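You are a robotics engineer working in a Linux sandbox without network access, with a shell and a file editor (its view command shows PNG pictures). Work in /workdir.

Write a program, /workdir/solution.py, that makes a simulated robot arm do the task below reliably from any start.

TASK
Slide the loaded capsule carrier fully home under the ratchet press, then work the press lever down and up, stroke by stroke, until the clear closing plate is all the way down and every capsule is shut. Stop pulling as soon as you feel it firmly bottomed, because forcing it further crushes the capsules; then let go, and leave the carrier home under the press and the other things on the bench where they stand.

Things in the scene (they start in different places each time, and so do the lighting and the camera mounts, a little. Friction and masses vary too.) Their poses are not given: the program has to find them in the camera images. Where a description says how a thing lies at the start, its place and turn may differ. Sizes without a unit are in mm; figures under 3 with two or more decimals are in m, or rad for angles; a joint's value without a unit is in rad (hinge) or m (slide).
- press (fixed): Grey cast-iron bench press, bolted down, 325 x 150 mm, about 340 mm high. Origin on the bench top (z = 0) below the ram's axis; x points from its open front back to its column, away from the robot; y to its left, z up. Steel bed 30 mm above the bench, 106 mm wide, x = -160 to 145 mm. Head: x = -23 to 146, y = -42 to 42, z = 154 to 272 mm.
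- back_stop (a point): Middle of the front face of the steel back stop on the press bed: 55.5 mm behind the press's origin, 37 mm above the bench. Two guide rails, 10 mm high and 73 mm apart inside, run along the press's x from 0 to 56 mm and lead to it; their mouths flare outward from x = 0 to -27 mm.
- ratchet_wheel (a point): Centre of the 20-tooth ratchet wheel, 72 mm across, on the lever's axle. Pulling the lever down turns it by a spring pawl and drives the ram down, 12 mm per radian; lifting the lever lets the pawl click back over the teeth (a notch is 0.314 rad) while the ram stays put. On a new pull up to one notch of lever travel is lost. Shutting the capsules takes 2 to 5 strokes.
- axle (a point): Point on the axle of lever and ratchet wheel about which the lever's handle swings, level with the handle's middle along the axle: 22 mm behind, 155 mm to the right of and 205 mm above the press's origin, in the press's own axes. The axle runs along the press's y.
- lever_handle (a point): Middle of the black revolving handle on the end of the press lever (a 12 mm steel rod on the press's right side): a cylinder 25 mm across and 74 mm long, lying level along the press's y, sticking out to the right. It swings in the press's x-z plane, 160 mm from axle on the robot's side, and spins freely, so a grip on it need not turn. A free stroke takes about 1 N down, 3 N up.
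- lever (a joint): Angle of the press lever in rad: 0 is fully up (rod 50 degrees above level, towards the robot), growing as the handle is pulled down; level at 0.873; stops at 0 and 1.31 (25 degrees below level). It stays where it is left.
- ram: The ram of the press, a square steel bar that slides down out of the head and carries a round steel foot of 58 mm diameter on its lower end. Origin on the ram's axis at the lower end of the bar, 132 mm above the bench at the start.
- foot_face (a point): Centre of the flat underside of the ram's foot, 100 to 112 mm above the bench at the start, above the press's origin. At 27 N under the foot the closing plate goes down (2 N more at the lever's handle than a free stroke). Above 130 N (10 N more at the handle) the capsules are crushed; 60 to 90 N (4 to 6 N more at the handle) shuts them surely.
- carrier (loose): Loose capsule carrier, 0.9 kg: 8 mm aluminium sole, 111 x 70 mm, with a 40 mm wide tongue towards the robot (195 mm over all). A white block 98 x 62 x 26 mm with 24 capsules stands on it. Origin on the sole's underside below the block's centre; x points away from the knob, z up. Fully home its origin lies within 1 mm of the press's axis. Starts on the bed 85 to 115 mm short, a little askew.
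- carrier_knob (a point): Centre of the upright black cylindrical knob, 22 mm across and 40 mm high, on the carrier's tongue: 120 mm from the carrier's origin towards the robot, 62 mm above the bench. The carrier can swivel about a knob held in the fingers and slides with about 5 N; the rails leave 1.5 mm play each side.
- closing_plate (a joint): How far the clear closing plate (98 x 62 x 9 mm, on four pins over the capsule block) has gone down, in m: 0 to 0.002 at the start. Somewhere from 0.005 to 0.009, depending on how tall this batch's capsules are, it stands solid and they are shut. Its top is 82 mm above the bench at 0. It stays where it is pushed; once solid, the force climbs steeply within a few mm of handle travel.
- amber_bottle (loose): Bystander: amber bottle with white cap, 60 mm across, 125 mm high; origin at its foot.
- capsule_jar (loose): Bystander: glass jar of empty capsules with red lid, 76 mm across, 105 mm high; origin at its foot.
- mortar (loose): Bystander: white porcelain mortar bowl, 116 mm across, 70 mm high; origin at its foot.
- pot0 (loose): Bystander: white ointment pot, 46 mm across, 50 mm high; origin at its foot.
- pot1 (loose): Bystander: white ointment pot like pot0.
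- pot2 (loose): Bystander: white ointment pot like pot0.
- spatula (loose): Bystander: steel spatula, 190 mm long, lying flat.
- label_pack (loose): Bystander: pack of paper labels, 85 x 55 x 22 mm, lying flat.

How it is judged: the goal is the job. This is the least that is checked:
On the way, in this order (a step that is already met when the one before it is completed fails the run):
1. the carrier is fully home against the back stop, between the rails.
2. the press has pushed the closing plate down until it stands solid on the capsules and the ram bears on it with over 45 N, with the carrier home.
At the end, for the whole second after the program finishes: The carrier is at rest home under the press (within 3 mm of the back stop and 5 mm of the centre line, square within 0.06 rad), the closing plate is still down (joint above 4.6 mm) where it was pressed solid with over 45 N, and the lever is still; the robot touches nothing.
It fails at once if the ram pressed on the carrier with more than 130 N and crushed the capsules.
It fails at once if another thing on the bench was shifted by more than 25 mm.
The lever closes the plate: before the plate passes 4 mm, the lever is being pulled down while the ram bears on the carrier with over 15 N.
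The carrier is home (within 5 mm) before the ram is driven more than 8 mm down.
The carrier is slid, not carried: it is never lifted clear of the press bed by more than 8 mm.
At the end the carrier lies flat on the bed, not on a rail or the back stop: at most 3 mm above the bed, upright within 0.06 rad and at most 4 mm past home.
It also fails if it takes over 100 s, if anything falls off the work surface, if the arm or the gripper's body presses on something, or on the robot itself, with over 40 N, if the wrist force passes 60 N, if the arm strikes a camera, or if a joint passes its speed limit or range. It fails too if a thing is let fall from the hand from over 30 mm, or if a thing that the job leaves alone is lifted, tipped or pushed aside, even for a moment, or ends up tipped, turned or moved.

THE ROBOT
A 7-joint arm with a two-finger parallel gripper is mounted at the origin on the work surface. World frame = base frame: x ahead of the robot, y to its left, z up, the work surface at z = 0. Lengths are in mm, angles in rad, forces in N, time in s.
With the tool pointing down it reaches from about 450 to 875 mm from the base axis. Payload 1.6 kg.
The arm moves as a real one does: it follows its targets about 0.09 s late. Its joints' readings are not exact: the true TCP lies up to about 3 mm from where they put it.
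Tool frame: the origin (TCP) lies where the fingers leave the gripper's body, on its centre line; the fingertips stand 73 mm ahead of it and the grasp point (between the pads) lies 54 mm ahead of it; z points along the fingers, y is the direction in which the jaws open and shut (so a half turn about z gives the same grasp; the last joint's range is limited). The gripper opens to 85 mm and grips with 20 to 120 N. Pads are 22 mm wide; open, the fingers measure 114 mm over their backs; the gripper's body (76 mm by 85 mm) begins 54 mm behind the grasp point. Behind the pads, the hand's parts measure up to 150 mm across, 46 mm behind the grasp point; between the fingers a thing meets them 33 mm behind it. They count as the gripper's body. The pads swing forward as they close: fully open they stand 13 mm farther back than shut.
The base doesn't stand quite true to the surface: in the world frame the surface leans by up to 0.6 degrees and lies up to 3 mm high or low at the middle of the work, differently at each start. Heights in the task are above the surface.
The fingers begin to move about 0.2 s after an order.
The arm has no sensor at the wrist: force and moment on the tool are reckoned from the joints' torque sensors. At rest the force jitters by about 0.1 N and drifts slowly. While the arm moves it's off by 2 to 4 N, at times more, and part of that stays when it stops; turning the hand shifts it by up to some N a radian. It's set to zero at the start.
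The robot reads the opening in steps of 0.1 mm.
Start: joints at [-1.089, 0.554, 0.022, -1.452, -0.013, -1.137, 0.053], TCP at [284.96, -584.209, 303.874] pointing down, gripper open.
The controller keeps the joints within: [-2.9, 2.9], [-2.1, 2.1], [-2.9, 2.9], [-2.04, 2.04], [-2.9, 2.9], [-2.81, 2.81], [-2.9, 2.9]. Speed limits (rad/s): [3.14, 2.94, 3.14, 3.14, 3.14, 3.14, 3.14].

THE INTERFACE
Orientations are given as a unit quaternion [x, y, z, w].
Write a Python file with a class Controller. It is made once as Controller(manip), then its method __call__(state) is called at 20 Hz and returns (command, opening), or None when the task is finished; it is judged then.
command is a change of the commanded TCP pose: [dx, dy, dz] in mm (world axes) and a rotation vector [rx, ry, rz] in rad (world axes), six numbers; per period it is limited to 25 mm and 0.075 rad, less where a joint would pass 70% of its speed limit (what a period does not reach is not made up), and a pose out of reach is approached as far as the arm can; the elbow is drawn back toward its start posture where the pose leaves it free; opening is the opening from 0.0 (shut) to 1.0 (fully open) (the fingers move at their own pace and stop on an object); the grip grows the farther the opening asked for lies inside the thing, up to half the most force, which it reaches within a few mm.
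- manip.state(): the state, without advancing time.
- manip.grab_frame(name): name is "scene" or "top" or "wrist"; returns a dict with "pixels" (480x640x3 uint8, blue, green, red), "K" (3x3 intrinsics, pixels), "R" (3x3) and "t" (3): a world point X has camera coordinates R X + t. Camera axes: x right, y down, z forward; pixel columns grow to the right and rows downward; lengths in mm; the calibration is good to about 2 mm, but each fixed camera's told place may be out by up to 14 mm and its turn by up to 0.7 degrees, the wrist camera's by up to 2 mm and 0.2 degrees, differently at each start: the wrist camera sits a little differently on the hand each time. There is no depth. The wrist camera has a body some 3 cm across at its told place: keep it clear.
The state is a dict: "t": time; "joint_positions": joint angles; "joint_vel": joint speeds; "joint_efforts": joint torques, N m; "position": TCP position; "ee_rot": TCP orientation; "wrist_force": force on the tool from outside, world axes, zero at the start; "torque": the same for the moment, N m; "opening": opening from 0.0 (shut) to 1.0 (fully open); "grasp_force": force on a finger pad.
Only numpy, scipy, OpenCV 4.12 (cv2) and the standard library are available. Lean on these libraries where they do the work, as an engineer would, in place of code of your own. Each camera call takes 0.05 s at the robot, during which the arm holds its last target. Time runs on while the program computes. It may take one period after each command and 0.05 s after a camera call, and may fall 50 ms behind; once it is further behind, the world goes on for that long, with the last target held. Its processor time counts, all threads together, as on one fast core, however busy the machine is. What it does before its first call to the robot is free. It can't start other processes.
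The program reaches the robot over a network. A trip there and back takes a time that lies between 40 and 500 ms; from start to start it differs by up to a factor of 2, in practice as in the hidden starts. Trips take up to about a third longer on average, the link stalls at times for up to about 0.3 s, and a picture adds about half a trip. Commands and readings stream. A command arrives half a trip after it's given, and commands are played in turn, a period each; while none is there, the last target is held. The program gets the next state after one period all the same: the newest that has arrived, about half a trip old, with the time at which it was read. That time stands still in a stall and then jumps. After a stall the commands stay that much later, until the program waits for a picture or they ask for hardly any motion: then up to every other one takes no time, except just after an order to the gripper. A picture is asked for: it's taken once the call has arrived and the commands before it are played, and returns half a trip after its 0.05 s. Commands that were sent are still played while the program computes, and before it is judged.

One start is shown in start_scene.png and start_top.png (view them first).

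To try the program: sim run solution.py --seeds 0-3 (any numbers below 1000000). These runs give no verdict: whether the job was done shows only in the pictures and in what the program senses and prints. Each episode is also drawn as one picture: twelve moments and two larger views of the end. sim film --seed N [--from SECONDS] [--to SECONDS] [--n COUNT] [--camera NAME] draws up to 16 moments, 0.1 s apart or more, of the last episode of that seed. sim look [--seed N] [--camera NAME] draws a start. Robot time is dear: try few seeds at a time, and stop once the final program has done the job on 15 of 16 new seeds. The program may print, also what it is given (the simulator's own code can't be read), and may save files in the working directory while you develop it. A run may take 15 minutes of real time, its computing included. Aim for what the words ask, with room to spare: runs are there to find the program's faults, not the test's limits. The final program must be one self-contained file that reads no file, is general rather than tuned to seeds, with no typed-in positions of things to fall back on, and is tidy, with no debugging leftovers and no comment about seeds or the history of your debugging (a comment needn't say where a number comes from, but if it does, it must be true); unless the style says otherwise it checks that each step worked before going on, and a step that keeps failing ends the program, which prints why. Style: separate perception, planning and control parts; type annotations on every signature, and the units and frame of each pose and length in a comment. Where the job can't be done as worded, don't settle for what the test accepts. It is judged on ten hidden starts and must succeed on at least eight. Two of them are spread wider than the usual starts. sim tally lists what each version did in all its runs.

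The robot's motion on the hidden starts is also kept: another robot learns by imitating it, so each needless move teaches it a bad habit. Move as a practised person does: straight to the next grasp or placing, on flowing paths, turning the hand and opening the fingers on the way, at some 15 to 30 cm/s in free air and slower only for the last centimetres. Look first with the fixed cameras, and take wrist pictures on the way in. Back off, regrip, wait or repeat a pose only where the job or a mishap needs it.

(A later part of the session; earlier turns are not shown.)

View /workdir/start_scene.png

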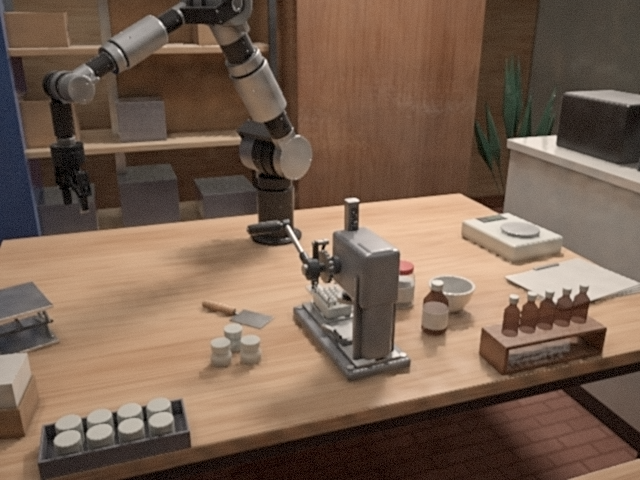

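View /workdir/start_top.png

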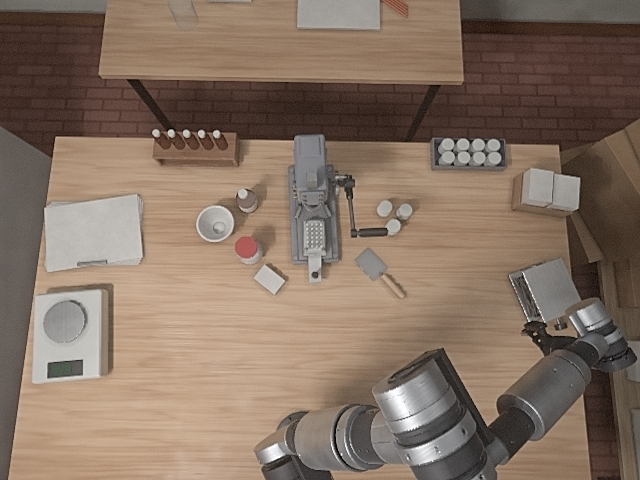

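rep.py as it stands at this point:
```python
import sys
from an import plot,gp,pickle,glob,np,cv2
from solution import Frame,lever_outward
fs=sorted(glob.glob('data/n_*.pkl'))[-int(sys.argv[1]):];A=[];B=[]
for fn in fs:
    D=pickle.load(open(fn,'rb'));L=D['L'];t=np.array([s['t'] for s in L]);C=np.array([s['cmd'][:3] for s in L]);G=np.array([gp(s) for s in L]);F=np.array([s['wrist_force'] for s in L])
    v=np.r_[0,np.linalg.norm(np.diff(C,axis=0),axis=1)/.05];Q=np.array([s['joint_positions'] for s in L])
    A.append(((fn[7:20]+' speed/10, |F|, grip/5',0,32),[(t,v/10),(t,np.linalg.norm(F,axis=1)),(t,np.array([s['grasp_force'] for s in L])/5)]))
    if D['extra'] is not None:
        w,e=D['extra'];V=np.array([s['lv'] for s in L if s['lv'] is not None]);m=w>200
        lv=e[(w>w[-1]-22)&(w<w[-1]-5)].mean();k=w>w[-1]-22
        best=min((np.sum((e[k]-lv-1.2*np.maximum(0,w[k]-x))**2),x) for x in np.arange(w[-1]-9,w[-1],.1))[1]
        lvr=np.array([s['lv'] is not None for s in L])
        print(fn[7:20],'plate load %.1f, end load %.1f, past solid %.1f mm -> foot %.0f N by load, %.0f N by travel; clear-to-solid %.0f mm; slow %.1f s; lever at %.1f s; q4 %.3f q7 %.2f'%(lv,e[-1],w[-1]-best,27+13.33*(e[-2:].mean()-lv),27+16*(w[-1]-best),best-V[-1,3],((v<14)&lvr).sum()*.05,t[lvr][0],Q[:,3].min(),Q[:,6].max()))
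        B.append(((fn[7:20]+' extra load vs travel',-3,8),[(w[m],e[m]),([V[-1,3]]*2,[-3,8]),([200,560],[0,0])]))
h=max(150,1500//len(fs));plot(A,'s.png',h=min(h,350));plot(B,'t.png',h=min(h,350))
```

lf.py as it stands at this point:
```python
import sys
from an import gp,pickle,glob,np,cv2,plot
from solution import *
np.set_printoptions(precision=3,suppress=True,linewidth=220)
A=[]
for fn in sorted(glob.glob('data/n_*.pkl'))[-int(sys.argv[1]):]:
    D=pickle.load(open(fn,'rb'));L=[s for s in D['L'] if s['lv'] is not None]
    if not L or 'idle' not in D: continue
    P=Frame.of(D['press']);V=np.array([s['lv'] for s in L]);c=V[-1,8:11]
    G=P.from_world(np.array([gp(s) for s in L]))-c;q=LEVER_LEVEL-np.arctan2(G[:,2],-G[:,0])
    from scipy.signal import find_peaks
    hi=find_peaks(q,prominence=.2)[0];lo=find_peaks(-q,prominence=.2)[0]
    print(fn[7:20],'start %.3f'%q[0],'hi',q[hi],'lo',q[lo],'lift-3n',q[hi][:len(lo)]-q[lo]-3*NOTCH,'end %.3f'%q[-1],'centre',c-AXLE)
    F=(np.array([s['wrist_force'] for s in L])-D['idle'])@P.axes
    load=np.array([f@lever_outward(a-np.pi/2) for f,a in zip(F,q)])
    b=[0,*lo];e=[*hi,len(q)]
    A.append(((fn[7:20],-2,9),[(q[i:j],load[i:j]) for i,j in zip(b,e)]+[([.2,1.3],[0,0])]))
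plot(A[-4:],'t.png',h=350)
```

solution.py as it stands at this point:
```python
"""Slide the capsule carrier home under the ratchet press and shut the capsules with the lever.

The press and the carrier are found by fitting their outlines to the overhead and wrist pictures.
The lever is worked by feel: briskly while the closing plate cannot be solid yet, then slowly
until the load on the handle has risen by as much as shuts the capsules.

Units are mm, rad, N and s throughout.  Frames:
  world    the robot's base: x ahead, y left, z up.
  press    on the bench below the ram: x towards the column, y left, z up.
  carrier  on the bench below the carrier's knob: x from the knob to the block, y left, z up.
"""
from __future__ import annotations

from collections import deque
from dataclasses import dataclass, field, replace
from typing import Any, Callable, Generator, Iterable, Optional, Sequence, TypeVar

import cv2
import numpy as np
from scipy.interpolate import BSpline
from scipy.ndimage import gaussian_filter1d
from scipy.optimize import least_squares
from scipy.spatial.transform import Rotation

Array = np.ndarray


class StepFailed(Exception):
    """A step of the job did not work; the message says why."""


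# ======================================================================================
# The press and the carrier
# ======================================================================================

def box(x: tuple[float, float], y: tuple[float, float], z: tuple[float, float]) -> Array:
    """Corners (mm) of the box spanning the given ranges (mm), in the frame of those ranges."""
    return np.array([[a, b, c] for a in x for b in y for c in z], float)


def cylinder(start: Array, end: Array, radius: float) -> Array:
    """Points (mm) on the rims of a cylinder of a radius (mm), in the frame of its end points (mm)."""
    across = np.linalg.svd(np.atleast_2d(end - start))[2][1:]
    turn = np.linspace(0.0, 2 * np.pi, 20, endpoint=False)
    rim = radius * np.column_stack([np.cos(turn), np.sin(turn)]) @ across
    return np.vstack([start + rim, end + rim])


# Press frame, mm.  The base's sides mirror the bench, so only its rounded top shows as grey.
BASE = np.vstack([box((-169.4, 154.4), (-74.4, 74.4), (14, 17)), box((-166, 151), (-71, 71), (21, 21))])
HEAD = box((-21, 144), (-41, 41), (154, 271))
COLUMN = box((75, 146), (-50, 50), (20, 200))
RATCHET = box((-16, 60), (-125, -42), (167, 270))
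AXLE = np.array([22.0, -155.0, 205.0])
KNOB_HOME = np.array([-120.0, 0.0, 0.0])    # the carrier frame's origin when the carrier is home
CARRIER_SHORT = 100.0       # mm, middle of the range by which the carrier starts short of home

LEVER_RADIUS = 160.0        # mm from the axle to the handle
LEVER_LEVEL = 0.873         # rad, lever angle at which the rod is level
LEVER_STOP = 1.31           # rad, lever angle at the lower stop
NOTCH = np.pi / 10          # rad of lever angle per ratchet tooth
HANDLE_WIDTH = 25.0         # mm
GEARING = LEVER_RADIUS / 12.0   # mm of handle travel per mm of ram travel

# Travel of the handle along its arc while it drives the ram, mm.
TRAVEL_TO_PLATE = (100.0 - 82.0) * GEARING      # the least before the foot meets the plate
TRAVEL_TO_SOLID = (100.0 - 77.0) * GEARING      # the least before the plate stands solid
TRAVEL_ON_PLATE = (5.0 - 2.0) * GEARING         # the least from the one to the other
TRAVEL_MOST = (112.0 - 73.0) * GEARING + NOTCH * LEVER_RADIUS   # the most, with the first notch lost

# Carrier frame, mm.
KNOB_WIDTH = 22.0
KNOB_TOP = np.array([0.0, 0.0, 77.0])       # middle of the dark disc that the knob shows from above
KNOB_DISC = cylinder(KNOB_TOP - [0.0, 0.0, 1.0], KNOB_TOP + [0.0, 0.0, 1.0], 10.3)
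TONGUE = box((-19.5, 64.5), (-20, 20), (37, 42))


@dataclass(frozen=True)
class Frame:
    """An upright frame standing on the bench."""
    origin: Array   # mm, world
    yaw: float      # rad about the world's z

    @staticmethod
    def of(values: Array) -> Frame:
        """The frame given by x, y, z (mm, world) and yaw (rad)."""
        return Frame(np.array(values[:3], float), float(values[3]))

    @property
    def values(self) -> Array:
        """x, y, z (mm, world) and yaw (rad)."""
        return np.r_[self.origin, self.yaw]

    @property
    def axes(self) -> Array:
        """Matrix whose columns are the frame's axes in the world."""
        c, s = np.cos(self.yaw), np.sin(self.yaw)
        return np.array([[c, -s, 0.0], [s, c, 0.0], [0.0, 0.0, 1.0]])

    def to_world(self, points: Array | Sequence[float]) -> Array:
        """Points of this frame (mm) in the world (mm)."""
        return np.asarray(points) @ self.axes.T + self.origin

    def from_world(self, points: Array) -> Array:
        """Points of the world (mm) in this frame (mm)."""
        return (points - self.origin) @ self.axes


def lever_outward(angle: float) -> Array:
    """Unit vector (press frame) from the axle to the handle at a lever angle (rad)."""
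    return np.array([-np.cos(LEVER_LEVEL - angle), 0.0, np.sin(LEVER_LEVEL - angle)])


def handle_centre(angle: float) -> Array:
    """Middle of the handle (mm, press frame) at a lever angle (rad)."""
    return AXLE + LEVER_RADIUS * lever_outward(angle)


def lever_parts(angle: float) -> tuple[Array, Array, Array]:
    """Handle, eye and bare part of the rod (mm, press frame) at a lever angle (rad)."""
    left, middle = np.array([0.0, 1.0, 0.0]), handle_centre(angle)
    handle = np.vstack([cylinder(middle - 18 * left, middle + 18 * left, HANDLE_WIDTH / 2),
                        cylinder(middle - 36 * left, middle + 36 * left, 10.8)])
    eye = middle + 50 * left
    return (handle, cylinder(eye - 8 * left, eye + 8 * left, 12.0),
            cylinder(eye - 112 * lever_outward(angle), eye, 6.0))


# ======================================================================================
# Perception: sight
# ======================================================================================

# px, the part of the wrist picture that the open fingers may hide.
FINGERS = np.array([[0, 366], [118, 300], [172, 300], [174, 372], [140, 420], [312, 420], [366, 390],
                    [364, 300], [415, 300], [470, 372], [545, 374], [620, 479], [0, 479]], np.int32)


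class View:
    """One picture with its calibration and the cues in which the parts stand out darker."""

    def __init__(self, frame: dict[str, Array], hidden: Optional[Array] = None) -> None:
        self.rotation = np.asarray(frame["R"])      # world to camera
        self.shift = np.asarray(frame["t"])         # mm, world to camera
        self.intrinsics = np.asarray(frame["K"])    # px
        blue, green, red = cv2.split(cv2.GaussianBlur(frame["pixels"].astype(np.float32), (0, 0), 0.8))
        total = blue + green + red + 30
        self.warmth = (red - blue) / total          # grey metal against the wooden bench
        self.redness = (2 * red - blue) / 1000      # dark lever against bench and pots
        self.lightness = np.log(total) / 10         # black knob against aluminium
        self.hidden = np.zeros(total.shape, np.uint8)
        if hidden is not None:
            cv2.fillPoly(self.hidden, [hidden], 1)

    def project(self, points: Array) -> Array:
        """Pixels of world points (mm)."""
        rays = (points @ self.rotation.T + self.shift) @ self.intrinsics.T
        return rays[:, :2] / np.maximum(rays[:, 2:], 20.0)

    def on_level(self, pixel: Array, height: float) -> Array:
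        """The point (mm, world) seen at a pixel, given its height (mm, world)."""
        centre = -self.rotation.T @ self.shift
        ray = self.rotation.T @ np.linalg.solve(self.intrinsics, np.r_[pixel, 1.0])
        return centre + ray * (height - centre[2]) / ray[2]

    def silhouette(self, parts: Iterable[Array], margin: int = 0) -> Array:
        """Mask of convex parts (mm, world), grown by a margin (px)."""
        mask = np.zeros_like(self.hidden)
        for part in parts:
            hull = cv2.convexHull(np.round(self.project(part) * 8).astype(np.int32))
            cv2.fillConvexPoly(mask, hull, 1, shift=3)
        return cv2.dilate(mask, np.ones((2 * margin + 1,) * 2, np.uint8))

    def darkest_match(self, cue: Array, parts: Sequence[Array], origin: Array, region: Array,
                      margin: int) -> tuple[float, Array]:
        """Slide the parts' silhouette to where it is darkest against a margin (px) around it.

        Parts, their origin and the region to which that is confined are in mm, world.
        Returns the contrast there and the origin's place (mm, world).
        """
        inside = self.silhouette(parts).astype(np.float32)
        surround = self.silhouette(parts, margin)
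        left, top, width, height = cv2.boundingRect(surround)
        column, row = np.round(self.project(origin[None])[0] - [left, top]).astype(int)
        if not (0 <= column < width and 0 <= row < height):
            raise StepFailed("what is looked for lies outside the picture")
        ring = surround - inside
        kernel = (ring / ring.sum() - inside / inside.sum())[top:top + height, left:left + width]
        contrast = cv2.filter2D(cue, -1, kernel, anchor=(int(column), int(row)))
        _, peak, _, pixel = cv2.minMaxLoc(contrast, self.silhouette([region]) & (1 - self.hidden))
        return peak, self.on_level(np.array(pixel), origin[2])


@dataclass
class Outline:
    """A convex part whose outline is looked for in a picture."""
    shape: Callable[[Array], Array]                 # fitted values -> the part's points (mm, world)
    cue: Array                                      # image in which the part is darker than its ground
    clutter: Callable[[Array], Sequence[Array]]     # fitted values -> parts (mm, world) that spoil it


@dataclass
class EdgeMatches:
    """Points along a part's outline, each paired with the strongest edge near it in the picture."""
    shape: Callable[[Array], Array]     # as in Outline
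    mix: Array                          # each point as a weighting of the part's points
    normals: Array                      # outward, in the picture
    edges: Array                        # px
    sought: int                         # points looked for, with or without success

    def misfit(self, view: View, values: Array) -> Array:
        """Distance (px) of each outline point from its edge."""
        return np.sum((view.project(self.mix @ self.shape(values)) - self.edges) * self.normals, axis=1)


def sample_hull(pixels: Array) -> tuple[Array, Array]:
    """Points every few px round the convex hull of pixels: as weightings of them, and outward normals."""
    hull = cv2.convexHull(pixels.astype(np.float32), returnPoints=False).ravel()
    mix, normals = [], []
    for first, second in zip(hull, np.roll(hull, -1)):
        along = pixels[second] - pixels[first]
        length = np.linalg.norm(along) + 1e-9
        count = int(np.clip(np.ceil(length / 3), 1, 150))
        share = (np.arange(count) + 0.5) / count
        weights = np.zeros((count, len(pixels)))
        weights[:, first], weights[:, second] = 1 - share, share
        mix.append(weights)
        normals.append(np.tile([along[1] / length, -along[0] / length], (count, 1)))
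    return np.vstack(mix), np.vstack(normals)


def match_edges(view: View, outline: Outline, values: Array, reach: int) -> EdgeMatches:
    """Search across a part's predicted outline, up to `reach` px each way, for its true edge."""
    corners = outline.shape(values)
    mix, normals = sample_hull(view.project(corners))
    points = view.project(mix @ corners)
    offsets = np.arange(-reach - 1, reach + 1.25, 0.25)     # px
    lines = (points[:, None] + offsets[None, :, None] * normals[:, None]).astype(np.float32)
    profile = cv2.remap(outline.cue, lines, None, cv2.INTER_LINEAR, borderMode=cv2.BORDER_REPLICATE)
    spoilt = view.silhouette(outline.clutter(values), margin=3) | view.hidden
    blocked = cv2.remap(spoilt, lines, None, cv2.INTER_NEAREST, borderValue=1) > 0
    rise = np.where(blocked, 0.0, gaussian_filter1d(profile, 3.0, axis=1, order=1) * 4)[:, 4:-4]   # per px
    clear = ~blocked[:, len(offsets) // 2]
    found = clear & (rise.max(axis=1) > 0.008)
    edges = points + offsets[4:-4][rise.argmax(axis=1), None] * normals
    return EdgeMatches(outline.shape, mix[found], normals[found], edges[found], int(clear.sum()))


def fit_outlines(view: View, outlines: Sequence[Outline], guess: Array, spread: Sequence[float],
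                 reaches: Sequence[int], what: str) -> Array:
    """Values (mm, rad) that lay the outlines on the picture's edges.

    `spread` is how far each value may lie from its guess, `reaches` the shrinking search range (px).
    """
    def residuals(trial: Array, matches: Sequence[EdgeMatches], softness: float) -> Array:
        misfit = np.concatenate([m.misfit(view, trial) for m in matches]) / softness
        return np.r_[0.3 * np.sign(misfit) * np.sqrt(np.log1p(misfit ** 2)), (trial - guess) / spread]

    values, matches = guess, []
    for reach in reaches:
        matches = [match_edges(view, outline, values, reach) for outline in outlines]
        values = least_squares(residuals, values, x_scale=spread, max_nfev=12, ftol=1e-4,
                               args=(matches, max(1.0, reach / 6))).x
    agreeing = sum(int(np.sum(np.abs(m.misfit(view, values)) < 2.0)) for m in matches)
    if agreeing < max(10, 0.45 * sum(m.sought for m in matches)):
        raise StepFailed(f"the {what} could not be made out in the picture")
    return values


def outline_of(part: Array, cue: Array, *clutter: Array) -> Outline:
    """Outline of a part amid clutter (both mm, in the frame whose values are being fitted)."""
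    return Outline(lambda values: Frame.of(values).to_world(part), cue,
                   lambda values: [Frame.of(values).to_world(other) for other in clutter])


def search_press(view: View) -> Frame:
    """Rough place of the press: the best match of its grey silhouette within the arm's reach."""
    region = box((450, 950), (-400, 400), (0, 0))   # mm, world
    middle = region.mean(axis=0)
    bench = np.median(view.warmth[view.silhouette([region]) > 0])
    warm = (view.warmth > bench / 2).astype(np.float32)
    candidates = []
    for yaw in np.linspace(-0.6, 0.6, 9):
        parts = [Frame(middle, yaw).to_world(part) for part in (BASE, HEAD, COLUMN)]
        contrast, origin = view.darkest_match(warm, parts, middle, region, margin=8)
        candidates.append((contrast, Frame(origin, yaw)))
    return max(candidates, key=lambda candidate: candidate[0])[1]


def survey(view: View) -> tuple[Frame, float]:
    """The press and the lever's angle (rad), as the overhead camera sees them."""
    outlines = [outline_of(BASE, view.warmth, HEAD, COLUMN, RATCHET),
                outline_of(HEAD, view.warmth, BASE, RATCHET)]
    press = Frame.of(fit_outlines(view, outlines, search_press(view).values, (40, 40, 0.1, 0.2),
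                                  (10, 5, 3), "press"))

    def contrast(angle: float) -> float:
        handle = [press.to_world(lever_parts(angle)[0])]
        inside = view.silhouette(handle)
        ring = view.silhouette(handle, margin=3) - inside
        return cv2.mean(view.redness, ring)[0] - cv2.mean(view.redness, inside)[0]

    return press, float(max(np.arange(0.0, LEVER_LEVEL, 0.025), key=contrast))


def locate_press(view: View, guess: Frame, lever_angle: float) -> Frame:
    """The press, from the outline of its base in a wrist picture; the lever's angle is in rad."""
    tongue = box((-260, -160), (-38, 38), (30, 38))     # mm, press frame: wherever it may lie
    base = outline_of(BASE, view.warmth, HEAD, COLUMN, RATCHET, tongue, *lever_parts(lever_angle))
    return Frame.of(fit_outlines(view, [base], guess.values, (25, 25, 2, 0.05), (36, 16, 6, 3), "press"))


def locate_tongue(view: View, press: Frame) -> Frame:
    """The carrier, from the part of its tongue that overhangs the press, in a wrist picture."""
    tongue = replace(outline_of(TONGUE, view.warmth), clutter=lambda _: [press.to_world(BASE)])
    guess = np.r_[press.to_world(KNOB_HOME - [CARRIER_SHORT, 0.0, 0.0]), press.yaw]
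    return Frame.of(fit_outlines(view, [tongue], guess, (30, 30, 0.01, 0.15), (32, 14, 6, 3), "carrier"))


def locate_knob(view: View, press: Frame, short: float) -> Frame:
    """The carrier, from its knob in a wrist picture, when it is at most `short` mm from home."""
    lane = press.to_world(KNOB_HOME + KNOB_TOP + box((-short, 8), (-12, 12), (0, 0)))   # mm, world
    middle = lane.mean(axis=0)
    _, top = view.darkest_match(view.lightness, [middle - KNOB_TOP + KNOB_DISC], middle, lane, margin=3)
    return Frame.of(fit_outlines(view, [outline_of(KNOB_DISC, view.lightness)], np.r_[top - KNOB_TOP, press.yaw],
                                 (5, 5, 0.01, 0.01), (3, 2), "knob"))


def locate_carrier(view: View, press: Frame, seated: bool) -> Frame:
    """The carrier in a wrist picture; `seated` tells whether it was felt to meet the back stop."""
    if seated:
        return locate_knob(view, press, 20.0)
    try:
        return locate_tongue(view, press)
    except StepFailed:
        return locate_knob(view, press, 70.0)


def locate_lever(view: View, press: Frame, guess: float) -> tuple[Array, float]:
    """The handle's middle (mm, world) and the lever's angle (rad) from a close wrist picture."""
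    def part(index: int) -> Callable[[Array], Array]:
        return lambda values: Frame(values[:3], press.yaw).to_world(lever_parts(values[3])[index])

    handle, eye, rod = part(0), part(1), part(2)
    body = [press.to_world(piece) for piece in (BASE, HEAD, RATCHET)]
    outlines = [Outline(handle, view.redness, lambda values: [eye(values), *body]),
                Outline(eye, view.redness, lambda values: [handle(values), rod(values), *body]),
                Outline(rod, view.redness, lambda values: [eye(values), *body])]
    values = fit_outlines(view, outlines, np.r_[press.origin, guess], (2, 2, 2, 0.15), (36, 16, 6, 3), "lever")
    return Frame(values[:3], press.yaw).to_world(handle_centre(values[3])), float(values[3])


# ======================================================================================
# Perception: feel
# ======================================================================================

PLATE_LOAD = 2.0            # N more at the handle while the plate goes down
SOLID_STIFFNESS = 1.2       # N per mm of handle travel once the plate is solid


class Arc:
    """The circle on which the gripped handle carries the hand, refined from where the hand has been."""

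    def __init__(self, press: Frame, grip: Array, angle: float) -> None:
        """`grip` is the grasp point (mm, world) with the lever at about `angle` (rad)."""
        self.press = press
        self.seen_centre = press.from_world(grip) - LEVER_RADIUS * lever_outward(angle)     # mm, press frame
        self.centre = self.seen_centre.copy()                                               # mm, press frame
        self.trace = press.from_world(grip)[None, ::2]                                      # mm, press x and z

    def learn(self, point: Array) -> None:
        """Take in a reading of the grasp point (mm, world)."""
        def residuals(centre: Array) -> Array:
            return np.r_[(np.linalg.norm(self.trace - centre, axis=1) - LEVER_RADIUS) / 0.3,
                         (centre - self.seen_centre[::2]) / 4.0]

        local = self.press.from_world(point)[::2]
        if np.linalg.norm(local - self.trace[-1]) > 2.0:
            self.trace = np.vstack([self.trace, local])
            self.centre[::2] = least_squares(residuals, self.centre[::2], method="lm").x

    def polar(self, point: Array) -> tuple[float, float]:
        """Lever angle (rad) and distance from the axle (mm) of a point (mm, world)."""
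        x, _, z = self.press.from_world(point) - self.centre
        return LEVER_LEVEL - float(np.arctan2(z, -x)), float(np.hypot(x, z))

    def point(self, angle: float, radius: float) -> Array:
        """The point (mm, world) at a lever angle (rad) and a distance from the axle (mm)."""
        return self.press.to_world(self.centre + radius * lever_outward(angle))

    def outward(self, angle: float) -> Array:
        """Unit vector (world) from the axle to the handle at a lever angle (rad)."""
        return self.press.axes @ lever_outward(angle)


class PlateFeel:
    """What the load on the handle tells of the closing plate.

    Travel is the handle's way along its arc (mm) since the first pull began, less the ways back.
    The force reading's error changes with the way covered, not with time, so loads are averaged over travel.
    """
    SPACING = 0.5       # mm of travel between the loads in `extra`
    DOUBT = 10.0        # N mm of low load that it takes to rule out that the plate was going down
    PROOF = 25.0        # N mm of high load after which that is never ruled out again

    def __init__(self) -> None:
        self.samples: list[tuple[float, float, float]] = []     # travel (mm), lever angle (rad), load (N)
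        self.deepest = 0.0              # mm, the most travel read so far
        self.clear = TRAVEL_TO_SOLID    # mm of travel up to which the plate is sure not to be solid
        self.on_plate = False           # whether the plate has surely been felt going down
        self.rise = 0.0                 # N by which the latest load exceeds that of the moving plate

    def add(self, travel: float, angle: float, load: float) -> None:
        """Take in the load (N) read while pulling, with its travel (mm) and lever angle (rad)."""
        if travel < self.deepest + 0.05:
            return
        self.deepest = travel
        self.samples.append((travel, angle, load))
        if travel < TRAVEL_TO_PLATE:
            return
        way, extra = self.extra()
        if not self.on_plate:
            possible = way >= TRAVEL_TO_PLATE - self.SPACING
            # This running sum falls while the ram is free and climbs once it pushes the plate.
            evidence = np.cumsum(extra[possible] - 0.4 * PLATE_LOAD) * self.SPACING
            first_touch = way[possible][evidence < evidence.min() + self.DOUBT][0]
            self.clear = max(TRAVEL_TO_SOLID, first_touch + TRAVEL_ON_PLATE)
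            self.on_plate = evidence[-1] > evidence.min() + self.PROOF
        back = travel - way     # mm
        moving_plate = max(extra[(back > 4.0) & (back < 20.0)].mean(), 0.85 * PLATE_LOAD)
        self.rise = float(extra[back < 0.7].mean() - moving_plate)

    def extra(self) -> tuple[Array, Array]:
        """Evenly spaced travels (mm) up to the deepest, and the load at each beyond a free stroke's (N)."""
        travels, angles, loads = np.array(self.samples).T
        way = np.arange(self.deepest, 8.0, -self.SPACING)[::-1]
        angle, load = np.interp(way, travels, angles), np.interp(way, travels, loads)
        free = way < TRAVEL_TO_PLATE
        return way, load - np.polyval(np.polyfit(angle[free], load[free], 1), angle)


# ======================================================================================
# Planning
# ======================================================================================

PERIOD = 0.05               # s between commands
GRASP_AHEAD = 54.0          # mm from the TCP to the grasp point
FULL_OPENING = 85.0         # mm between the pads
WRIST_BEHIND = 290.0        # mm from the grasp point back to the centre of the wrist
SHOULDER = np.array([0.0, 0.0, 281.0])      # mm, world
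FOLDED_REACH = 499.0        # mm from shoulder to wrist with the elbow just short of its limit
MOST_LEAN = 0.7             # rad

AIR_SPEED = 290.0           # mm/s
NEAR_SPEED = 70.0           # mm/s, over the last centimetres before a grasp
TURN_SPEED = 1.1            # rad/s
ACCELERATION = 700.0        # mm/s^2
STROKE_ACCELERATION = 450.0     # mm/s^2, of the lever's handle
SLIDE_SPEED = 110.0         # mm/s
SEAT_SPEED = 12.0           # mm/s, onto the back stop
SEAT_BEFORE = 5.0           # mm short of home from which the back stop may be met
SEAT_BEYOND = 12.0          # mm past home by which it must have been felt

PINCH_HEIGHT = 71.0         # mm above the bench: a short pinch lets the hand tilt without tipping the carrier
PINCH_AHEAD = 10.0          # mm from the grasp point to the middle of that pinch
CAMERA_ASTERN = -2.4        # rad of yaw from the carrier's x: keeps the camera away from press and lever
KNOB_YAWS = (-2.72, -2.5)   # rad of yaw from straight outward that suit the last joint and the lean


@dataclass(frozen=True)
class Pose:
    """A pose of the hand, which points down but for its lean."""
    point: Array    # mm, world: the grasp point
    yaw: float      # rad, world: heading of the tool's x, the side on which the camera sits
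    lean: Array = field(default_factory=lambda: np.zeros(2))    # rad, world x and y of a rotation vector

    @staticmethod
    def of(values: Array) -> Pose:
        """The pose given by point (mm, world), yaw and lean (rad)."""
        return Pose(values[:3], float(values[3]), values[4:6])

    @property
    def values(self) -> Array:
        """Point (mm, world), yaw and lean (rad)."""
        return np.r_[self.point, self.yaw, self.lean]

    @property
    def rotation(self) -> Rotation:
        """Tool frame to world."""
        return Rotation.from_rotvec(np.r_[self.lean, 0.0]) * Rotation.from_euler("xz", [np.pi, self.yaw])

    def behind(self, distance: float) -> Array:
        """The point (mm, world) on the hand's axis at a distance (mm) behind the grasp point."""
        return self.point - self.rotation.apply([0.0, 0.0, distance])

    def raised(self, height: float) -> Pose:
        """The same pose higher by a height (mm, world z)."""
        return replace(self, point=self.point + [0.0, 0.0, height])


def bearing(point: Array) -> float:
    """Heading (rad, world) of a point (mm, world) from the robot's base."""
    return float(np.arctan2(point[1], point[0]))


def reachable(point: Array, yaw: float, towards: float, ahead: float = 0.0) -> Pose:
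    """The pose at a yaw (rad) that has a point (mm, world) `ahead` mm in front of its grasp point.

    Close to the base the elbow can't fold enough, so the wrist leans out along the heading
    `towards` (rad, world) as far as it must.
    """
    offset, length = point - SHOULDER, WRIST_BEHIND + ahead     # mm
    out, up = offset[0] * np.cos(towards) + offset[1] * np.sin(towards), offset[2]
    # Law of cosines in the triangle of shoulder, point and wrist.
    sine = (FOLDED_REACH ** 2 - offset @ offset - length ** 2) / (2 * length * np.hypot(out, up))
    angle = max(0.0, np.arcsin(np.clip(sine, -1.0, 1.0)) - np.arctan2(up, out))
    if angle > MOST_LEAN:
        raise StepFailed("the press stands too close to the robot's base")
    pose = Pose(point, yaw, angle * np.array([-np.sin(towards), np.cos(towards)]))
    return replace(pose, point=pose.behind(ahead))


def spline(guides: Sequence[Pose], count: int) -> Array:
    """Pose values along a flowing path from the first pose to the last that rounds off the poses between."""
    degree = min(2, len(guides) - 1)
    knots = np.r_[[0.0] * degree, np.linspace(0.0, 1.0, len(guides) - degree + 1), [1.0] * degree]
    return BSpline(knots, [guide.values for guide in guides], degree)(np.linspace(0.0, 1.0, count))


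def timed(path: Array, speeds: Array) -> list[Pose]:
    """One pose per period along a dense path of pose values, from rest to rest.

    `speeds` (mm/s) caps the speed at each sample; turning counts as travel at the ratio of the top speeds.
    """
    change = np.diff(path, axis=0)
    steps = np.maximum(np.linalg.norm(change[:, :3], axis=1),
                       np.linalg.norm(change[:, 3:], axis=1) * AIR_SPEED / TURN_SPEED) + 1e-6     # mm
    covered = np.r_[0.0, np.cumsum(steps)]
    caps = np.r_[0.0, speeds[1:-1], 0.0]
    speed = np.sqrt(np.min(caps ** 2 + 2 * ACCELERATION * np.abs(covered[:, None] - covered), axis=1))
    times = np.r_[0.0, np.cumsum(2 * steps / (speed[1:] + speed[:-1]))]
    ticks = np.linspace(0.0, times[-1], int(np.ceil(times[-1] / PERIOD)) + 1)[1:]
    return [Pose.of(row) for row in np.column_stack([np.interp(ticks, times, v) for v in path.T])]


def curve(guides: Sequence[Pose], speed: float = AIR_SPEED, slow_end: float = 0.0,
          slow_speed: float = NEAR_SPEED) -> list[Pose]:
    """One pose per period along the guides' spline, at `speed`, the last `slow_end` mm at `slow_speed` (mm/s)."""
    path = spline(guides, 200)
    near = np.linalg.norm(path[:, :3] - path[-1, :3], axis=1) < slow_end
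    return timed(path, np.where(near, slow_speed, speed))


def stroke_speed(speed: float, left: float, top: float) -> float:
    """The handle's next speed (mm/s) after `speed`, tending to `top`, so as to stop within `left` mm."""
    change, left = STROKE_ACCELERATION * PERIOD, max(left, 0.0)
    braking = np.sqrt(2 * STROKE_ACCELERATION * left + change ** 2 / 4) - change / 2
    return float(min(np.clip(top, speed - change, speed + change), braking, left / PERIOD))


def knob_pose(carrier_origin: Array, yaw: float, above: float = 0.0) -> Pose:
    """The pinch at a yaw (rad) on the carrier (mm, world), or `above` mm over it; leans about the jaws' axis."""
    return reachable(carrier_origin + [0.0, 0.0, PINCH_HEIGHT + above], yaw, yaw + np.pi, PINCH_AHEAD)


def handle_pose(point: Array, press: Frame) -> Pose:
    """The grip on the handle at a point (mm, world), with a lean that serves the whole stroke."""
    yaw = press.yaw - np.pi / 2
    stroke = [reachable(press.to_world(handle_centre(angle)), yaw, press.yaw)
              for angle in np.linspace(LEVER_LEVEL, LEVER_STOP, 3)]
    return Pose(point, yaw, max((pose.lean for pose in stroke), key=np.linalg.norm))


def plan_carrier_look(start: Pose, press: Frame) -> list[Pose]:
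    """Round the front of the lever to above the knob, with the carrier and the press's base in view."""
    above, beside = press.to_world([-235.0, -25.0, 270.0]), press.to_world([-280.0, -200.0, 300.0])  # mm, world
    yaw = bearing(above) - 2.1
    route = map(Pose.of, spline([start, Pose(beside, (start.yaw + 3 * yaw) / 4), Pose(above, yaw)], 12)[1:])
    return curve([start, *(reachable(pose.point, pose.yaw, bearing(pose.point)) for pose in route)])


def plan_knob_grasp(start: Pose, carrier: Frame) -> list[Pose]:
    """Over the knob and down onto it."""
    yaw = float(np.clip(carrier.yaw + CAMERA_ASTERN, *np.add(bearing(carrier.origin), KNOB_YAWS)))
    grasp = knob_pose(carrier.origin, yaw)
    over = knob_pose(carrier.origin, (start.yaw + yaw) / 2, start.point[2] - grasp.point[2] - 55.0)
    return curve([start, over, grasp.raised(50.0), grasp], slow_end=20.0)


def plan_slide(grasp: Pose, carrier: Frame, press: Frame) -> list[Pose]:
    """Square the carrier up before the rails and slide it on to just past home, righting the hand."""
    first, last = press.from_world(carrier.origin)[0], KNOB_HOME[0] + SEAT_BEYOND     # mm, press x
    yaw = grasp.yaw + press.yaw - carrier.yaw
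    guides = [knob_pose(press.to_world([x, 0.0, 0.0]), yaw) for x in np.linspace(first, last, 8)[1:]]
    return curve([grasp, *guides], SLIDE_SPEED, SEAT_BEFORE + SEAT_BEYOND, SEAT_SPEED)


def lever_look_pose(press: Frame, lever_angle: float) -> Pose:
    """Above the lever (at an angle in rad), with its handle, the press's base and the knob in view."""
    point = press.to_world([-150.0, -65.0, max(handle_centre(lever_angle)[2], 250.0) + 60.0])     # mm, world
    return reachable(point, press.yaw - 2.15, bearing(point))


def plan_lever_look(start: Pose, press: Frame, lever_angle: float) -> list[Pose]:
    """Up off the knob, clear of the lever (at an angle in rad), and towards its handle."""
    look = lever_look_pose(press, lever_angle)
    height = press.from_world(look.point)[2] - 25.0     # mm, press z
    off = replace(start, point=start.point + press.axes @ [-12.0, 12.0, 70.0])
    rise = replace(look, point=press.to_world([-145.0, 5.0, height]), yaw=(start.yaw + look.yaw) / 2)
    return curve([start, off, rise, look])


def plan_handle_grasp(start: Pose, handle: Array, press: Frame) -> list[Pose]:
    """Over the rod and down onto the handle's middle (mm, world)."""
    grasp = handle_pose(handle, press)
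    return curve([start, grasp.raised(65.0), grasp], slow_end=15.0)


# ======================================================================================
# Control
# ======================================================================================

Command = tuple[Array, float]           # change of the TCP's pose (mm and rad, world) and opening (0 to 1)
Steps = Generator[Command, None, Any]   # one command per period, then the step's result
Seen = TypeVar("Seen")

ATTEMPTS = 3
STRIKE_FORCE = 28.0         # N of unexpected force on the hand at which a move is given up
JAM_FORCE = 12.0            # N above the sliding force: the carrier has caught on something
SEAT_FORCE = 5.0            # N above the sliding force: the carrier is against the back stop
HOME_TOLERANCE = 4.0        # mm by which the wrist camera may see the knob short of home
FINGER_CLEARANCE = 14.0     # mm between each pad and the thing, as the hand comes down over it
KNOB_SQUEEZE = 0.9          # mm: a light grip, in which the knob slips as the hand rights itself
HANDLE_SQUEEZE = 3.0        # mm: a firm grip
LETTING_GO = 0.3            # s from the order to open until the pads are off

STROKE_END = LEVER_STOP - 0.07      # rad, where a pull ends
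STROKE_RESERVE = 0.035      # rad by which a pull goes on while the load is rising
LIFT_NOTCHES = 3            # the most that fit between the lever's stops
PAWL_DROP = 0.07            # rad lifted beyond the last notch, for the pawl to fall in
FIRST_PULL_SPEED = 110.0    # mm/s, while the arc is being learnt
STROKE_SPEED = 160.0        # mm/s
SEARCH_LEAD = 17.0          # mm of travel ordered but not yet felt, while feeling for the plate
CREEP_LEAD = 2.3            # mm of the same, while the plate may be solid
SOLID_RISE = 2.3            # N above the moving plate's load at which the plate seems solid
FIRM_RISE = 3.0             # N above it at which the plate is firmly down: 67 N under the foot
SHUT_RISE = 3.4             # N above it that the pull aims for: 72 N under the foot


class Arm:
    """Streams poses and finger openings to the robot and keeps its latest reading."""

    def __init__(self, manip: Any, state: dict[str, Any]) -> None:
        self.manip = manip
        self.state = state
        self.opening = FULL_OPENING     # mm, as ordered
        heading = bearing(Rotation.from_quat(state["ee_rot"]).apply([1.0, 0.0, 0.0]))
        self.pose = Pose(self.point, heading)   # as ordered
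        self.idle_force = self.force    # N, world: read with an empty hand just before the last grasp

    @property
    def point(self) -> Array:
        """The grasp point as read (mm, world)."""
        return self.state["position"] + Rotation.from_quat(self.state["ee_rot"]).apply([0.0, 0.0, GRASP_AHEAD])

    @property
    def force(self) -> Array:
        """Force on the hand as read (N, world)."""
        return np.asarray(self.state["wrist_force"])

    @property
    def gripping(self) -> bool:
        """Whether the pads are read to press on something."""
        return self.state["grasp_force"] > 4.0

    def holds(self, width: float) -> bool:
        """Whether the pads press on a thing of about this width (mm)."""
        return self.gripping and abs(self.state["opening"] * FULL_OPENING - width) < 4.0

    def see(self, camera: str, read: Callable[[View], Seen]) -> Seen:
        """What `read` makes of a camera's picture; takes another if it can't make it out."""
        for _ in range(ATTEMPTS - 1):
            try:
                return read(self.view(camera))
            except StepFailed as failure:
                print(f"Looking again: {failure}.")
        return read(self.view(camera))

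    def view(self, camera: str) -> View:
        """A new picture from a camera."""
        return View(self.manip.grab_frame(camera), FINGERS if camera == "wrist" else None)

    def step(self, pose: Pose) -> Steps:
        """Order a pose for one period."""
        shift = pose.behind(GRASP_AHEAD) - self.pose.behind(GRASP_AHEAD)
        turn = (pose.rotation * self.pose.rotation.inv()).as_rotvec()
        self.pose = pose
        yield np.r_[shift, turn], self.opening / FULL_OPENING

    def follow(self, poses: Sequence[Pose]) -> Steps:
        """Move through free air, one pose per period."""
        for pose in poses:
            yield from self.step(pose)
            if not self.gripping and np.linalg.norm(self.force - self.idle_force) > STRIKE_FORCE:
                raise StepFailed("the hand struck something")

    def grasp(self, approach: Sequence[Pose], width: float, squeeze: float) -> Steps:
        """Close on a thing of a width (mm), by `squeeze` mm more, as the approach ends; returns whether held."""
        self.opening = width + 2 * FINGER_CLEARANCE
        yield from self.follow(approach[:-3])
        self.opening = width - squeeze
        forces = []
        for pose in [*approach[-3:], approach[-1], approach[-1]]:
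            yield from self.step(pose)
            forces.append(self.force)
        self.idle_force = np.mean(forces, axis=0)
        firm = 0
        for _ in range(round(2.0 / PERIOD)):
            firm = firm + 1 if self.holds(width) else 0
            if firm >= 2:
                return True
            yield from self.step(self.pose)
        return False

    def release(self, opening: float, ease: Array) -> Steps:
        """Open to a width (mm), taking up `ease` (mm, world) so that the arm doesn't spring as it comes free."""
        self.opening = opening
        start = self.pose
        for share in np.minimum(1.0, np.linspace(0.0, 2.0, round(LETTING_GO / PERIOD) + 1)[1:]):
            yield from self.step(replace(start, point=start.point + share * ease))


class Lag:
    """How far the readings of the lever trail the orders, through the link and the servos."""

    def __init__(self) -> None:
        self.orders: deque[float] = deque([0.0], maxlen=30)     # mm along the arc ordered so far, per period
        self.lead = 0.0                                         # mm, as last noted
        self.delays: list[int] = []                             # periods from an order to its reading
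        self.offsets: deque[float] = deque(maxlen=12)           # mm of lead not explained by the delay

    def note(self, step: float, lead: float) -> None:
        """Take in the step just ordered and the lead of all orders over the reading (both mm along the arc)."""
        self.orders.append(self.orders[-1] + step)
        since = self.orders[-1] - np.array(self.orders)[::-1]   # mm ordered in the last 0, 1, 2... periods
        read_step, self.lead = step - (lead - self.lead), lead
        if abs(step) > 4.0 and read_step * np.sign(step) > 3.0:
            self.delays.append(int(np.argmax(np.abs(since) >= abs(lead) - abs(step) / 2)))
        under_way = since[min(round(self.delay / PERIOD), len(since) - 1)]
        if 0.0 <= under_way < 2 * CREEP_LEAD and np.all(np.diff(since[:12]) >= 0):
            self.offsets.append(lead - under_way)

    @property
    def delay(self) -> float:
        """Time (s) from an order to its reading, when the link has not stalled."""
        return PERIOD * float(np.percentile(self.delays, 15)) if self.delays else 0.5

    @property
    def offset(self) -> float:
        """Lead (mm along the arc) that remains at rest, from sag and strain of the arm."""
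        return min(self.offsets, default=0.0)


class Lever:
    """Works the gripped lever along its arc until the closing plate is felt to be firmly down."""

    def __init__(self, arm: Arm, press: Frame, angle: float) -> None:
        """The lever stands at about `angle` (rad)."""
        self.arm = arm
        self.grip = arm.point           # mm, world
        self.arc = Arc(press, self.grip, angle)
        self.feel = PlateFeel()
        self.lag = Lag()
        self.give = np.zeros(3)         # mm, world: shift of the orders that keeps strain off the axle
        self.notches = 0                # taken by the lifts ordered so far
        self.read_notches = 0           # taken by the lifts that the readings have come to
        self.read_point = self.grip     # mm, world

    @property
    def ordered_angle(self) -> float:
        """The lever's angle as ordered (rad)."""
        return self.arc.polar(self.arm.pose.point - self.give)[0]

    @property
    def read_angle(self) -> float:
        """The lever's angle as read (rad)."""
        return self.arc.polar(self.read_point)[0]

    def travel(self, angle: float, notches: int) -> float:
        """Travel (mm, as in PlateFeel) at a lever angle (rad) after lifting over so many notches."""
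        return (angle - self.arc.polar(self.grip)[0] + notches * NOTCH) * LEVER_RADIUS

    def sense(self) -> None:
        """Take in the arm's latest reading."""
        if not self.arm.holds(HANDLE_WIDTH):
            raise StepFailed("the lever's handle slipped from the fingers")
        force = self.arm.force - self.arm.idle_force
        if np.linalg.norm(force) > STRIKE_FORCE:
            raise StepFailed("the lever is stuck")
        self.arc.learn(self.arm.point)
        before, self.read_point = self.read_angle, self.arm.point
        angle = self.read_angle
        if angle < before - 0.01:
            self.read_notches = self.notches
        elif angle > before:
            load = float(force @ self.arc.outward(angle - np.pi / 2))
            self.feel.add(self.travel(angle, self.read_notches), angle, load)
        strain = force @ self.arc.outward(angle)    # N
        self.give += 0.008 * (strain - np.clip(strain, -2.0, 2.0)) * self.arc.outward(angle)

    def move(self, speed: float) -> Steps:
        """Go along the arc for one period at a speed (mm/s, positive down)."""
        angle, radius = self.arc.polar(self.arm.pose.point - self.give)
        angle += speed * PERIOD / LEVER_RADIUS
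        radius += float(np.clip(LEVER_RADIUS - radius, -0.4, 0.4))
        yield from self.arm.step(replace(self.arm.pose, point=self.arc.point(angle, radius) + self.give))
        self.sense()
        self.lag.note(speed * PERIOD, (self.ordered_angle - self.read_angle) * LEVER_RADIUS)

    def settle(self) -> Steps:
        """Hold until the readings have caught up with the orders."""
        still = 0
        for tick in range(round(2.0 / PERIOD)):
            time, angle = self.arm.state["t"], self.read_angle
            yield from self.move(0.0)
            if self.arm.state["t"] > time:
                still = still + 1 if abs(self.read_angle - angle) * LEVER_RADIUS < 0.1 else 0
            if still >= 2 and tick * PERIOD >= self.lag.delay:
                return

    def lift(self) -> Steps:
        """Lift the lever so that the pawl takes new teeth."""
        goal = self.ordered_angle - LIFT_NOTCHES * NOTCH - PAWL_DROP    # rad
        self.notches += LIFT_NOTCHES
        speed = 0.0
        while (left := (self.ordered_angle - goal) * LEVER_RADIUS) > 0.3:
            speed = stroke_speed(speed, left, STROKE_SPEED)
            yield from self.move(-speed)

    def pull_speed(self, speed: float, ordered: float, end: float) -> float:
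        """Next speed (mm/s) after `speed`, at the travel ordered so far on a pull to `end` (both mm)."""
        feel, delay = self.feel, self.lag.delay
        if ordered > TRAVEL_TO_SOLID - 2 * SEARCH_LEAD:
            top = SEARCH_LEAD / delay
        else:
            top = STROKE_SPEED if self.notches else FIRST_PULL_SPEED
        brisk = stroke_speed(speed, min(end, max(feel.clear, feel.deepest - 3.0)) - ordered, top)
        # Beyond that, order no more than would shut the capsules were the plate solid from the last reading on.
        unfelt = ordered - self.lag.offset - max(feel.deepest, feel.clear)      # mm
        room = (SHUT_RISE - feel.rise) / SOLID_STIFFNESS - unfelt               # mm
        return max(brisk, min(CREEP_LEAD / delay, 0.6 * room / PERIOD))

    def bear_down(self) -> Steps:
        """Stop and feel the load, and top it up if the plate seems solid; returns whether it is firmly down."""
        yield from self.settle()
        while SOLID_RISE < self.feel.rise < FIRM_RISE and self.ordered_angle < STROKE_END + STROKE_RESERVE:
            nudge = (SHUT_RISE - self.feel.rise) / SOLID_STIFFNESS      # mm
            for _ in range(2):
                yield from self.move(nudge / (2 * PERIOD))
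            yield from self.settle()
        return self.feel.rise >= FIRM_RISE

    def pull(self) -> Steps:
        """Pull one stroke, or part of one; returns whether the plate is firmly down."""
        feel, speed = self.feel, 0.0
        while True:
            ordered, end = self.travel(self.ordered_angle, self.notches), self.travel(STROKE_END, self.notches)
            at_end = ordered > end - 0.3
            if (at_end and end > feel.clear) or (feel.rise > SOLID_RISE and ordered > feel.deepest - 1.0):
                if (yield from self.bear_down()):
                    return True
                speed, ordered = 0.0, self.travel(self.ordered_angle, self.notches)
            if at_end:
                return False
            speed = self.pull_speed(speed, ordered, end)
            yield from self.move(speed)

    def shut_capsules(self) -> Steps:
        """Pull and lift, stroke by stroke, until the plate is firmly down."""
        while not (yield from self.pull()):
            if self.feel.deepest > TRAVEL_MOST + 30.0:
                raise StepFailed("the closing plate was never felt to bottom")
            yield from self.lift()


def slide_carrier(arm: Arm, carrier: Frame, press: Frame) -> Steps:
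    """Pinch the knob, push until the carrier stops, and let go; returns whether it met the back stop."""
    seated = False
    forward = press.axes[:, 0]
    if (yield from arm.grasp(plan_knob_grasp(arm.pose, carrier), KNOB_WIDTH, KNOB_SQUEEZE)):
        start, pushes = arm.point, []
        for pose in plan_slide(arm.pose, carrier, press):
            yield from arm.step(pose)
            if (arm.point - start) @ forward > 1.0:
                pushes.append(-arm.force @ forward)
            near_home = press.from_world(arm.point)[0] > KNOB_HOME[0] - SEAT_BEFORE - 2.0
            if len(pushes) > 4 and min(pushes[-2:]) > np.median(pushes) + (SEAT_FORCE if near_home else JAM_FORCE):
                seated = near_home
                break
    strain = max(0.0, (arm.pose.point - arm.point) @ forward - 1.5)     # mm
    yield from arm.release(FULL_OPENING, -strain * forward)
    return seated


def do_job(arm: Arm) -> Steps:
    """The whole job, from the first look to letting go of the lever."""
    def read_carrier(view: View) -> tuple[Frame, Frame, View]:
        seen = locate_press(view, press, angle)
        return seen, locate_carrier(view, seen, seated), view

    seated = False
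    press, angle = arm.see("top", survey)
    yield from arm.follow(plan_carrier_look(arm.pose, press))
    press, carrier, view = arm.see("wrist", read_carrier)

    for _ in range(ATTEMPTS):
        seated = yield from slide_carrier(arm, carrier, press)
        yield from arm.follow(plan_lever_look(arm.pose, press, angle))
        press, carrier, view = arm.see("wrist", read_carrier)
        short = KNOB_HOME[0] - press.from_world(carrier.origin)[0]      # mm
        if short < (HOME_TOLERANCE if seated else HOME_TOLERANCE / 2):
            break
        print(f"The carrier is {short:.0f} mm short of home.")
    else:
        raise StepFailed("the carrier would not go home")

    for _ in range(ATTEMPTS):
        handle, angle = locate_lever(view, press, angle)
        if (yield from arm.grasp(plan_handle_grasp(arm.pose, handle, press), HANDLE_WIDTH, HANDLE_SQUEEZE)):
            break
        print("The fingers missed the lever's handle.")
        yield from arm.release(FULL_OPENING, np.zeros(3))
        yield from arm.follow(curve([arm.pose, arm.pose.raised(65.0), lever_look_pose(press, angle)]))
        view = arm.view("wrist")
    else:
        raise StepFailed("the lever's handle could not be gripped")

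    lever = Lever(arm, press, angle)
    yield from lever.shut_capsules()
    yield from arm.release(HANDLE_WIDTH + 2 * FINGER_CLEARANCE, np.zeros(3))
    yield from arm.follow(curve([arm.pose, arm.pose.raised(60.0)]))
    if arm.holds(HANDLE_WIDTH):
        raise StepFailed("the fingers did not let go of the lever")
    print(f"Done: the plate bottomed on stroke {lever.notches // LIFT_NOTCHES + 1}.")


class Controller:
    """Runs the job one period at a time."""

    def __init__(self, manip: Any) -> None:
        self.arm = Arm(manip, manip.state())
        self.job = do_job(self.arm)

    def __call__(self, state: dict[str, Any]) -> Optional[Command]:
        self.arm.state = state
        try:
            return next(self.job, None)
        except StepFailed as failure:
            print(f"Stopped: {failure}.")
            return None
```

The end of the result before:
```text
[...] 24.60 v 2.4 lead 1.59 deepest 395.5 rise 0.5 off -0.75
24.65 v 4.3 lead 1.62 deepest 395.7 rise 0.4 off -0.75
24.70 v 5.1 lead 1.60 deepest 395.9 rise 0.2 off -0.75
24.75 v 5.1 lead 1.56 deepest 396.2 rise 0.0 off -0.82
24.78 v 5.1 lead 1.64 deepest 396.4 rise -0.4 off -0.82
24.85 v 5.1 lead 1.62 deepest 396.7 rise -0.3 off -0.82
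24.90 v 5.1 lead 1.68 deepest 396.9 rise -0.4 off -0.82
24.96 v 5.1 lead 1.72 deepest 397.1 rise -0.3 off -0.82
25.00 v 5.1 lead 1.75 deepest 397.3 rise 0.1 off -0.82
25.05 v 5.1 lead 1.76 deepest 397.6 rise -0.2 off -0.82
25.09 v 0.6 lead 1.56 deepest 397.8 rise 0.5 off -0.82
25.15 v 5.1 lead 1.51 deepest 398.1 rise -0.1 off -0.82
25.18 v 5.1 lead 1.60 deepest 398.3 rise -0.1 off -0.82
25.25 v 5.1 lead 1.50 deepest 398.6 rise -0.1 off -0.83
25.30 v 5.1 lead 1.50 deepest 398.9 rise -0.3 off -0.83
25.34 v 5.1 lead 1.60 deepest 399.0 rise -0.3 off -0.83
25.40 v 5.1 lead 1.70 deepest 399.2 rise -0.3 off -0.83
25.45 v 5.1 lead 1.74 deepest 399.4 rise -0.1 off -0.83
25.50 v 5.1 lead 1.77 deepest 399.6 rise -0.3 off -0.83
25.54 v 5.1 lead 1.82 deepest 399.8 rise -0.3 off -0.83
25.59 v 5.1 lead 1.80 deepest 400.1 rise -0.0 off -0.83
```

```bash
cd /workdir && sed -i 's/^PAWL_DROP = 0.07 /PAWL_DROP = 0.12 /; s/^HOME_TOLERANCE = 4.0 /HOME_TOLERANCE = 5.0 /' solution.py && python3 - <<'E'
s=open('/workdir/solution.py').read()
s=s.replace("HOME_TOLERANCE if seated else HOME_TOLERANCE / 2","HOME_TOLERANCE if seated else 0.4 * HOME_TOLERANCE")
open('/workdir/solution.py','w').write(s)
E
cat > part_fault.py <<'E'

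_ps=plan_slide;_ph=plan_handle_grasp;_n={'s':0,'h':0}
def plan_slide(g,c,p):
    _n['s']+=1;r=_ps(g,c,p)
    return [x for x in r if p.from_world(x.point)[0]<-150] if _n['s']==1 else r
def plan_handle_grasp(s,h,p):
    _n['h']+=1
    return _ph(s,h+[0,0,40. if _n['h']==1 else 0],p)
E
cat solution.py part_fault.py part_dev.py > exp.py && sim run exp.py --seeds 102 && python3 rep.py 1; python3 lf.py 1
```

```text
seed 102: ran (40.53 s, 0.06 s of it while the program computed)
  peaks (forces smoothed over 0.04 s; joint_speed as a share of its limit): {'wrist_N': 14.82, 'joint_speed': 0.43}
  printed:
    press [642.17  89.37   0.23  -0.08] carrier [-214.55   -2.1 ] 0.007 False
    press [641.92  87.94   0.63  -0.08] carrier [-176.68   -3.21] 0.000 False
    The carrier is 57 mm short of home.
    press [642.38  87.91   0.81  -0.08] carrier [-122.1    -2.44] 0.000 True
    The fingers missed the lever's handle.
    Done: the plate bottomed on stroke 4.
    n_1799222424266_21658 q0 0.502/0.489 deepest 537 clear 461 rise 3.0 delay 0.20 off 1.1
seed 102 drawn, picture: /workdir/pics/film_24_102.png
1 run
1799222424266 plate load 1.9, end load 4.9, past solid 2.7 mm -> foot 66 N by load, 70 N by travel; clear-to-solid 73 mm; slow 9.5 s; lever at 19.3 s; q4 -2.026 q7 2.79
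1799222424266 start 0.489 hi [ 1.245  1.237  1.235  1.021] lo [ 0.191  0.180  0.181] lift-3n [ 0.111  0.114  0.111] end 0.709 centre [-0.244  2.943 -1.456]
```

View /workdir/pics/film_24_102.png

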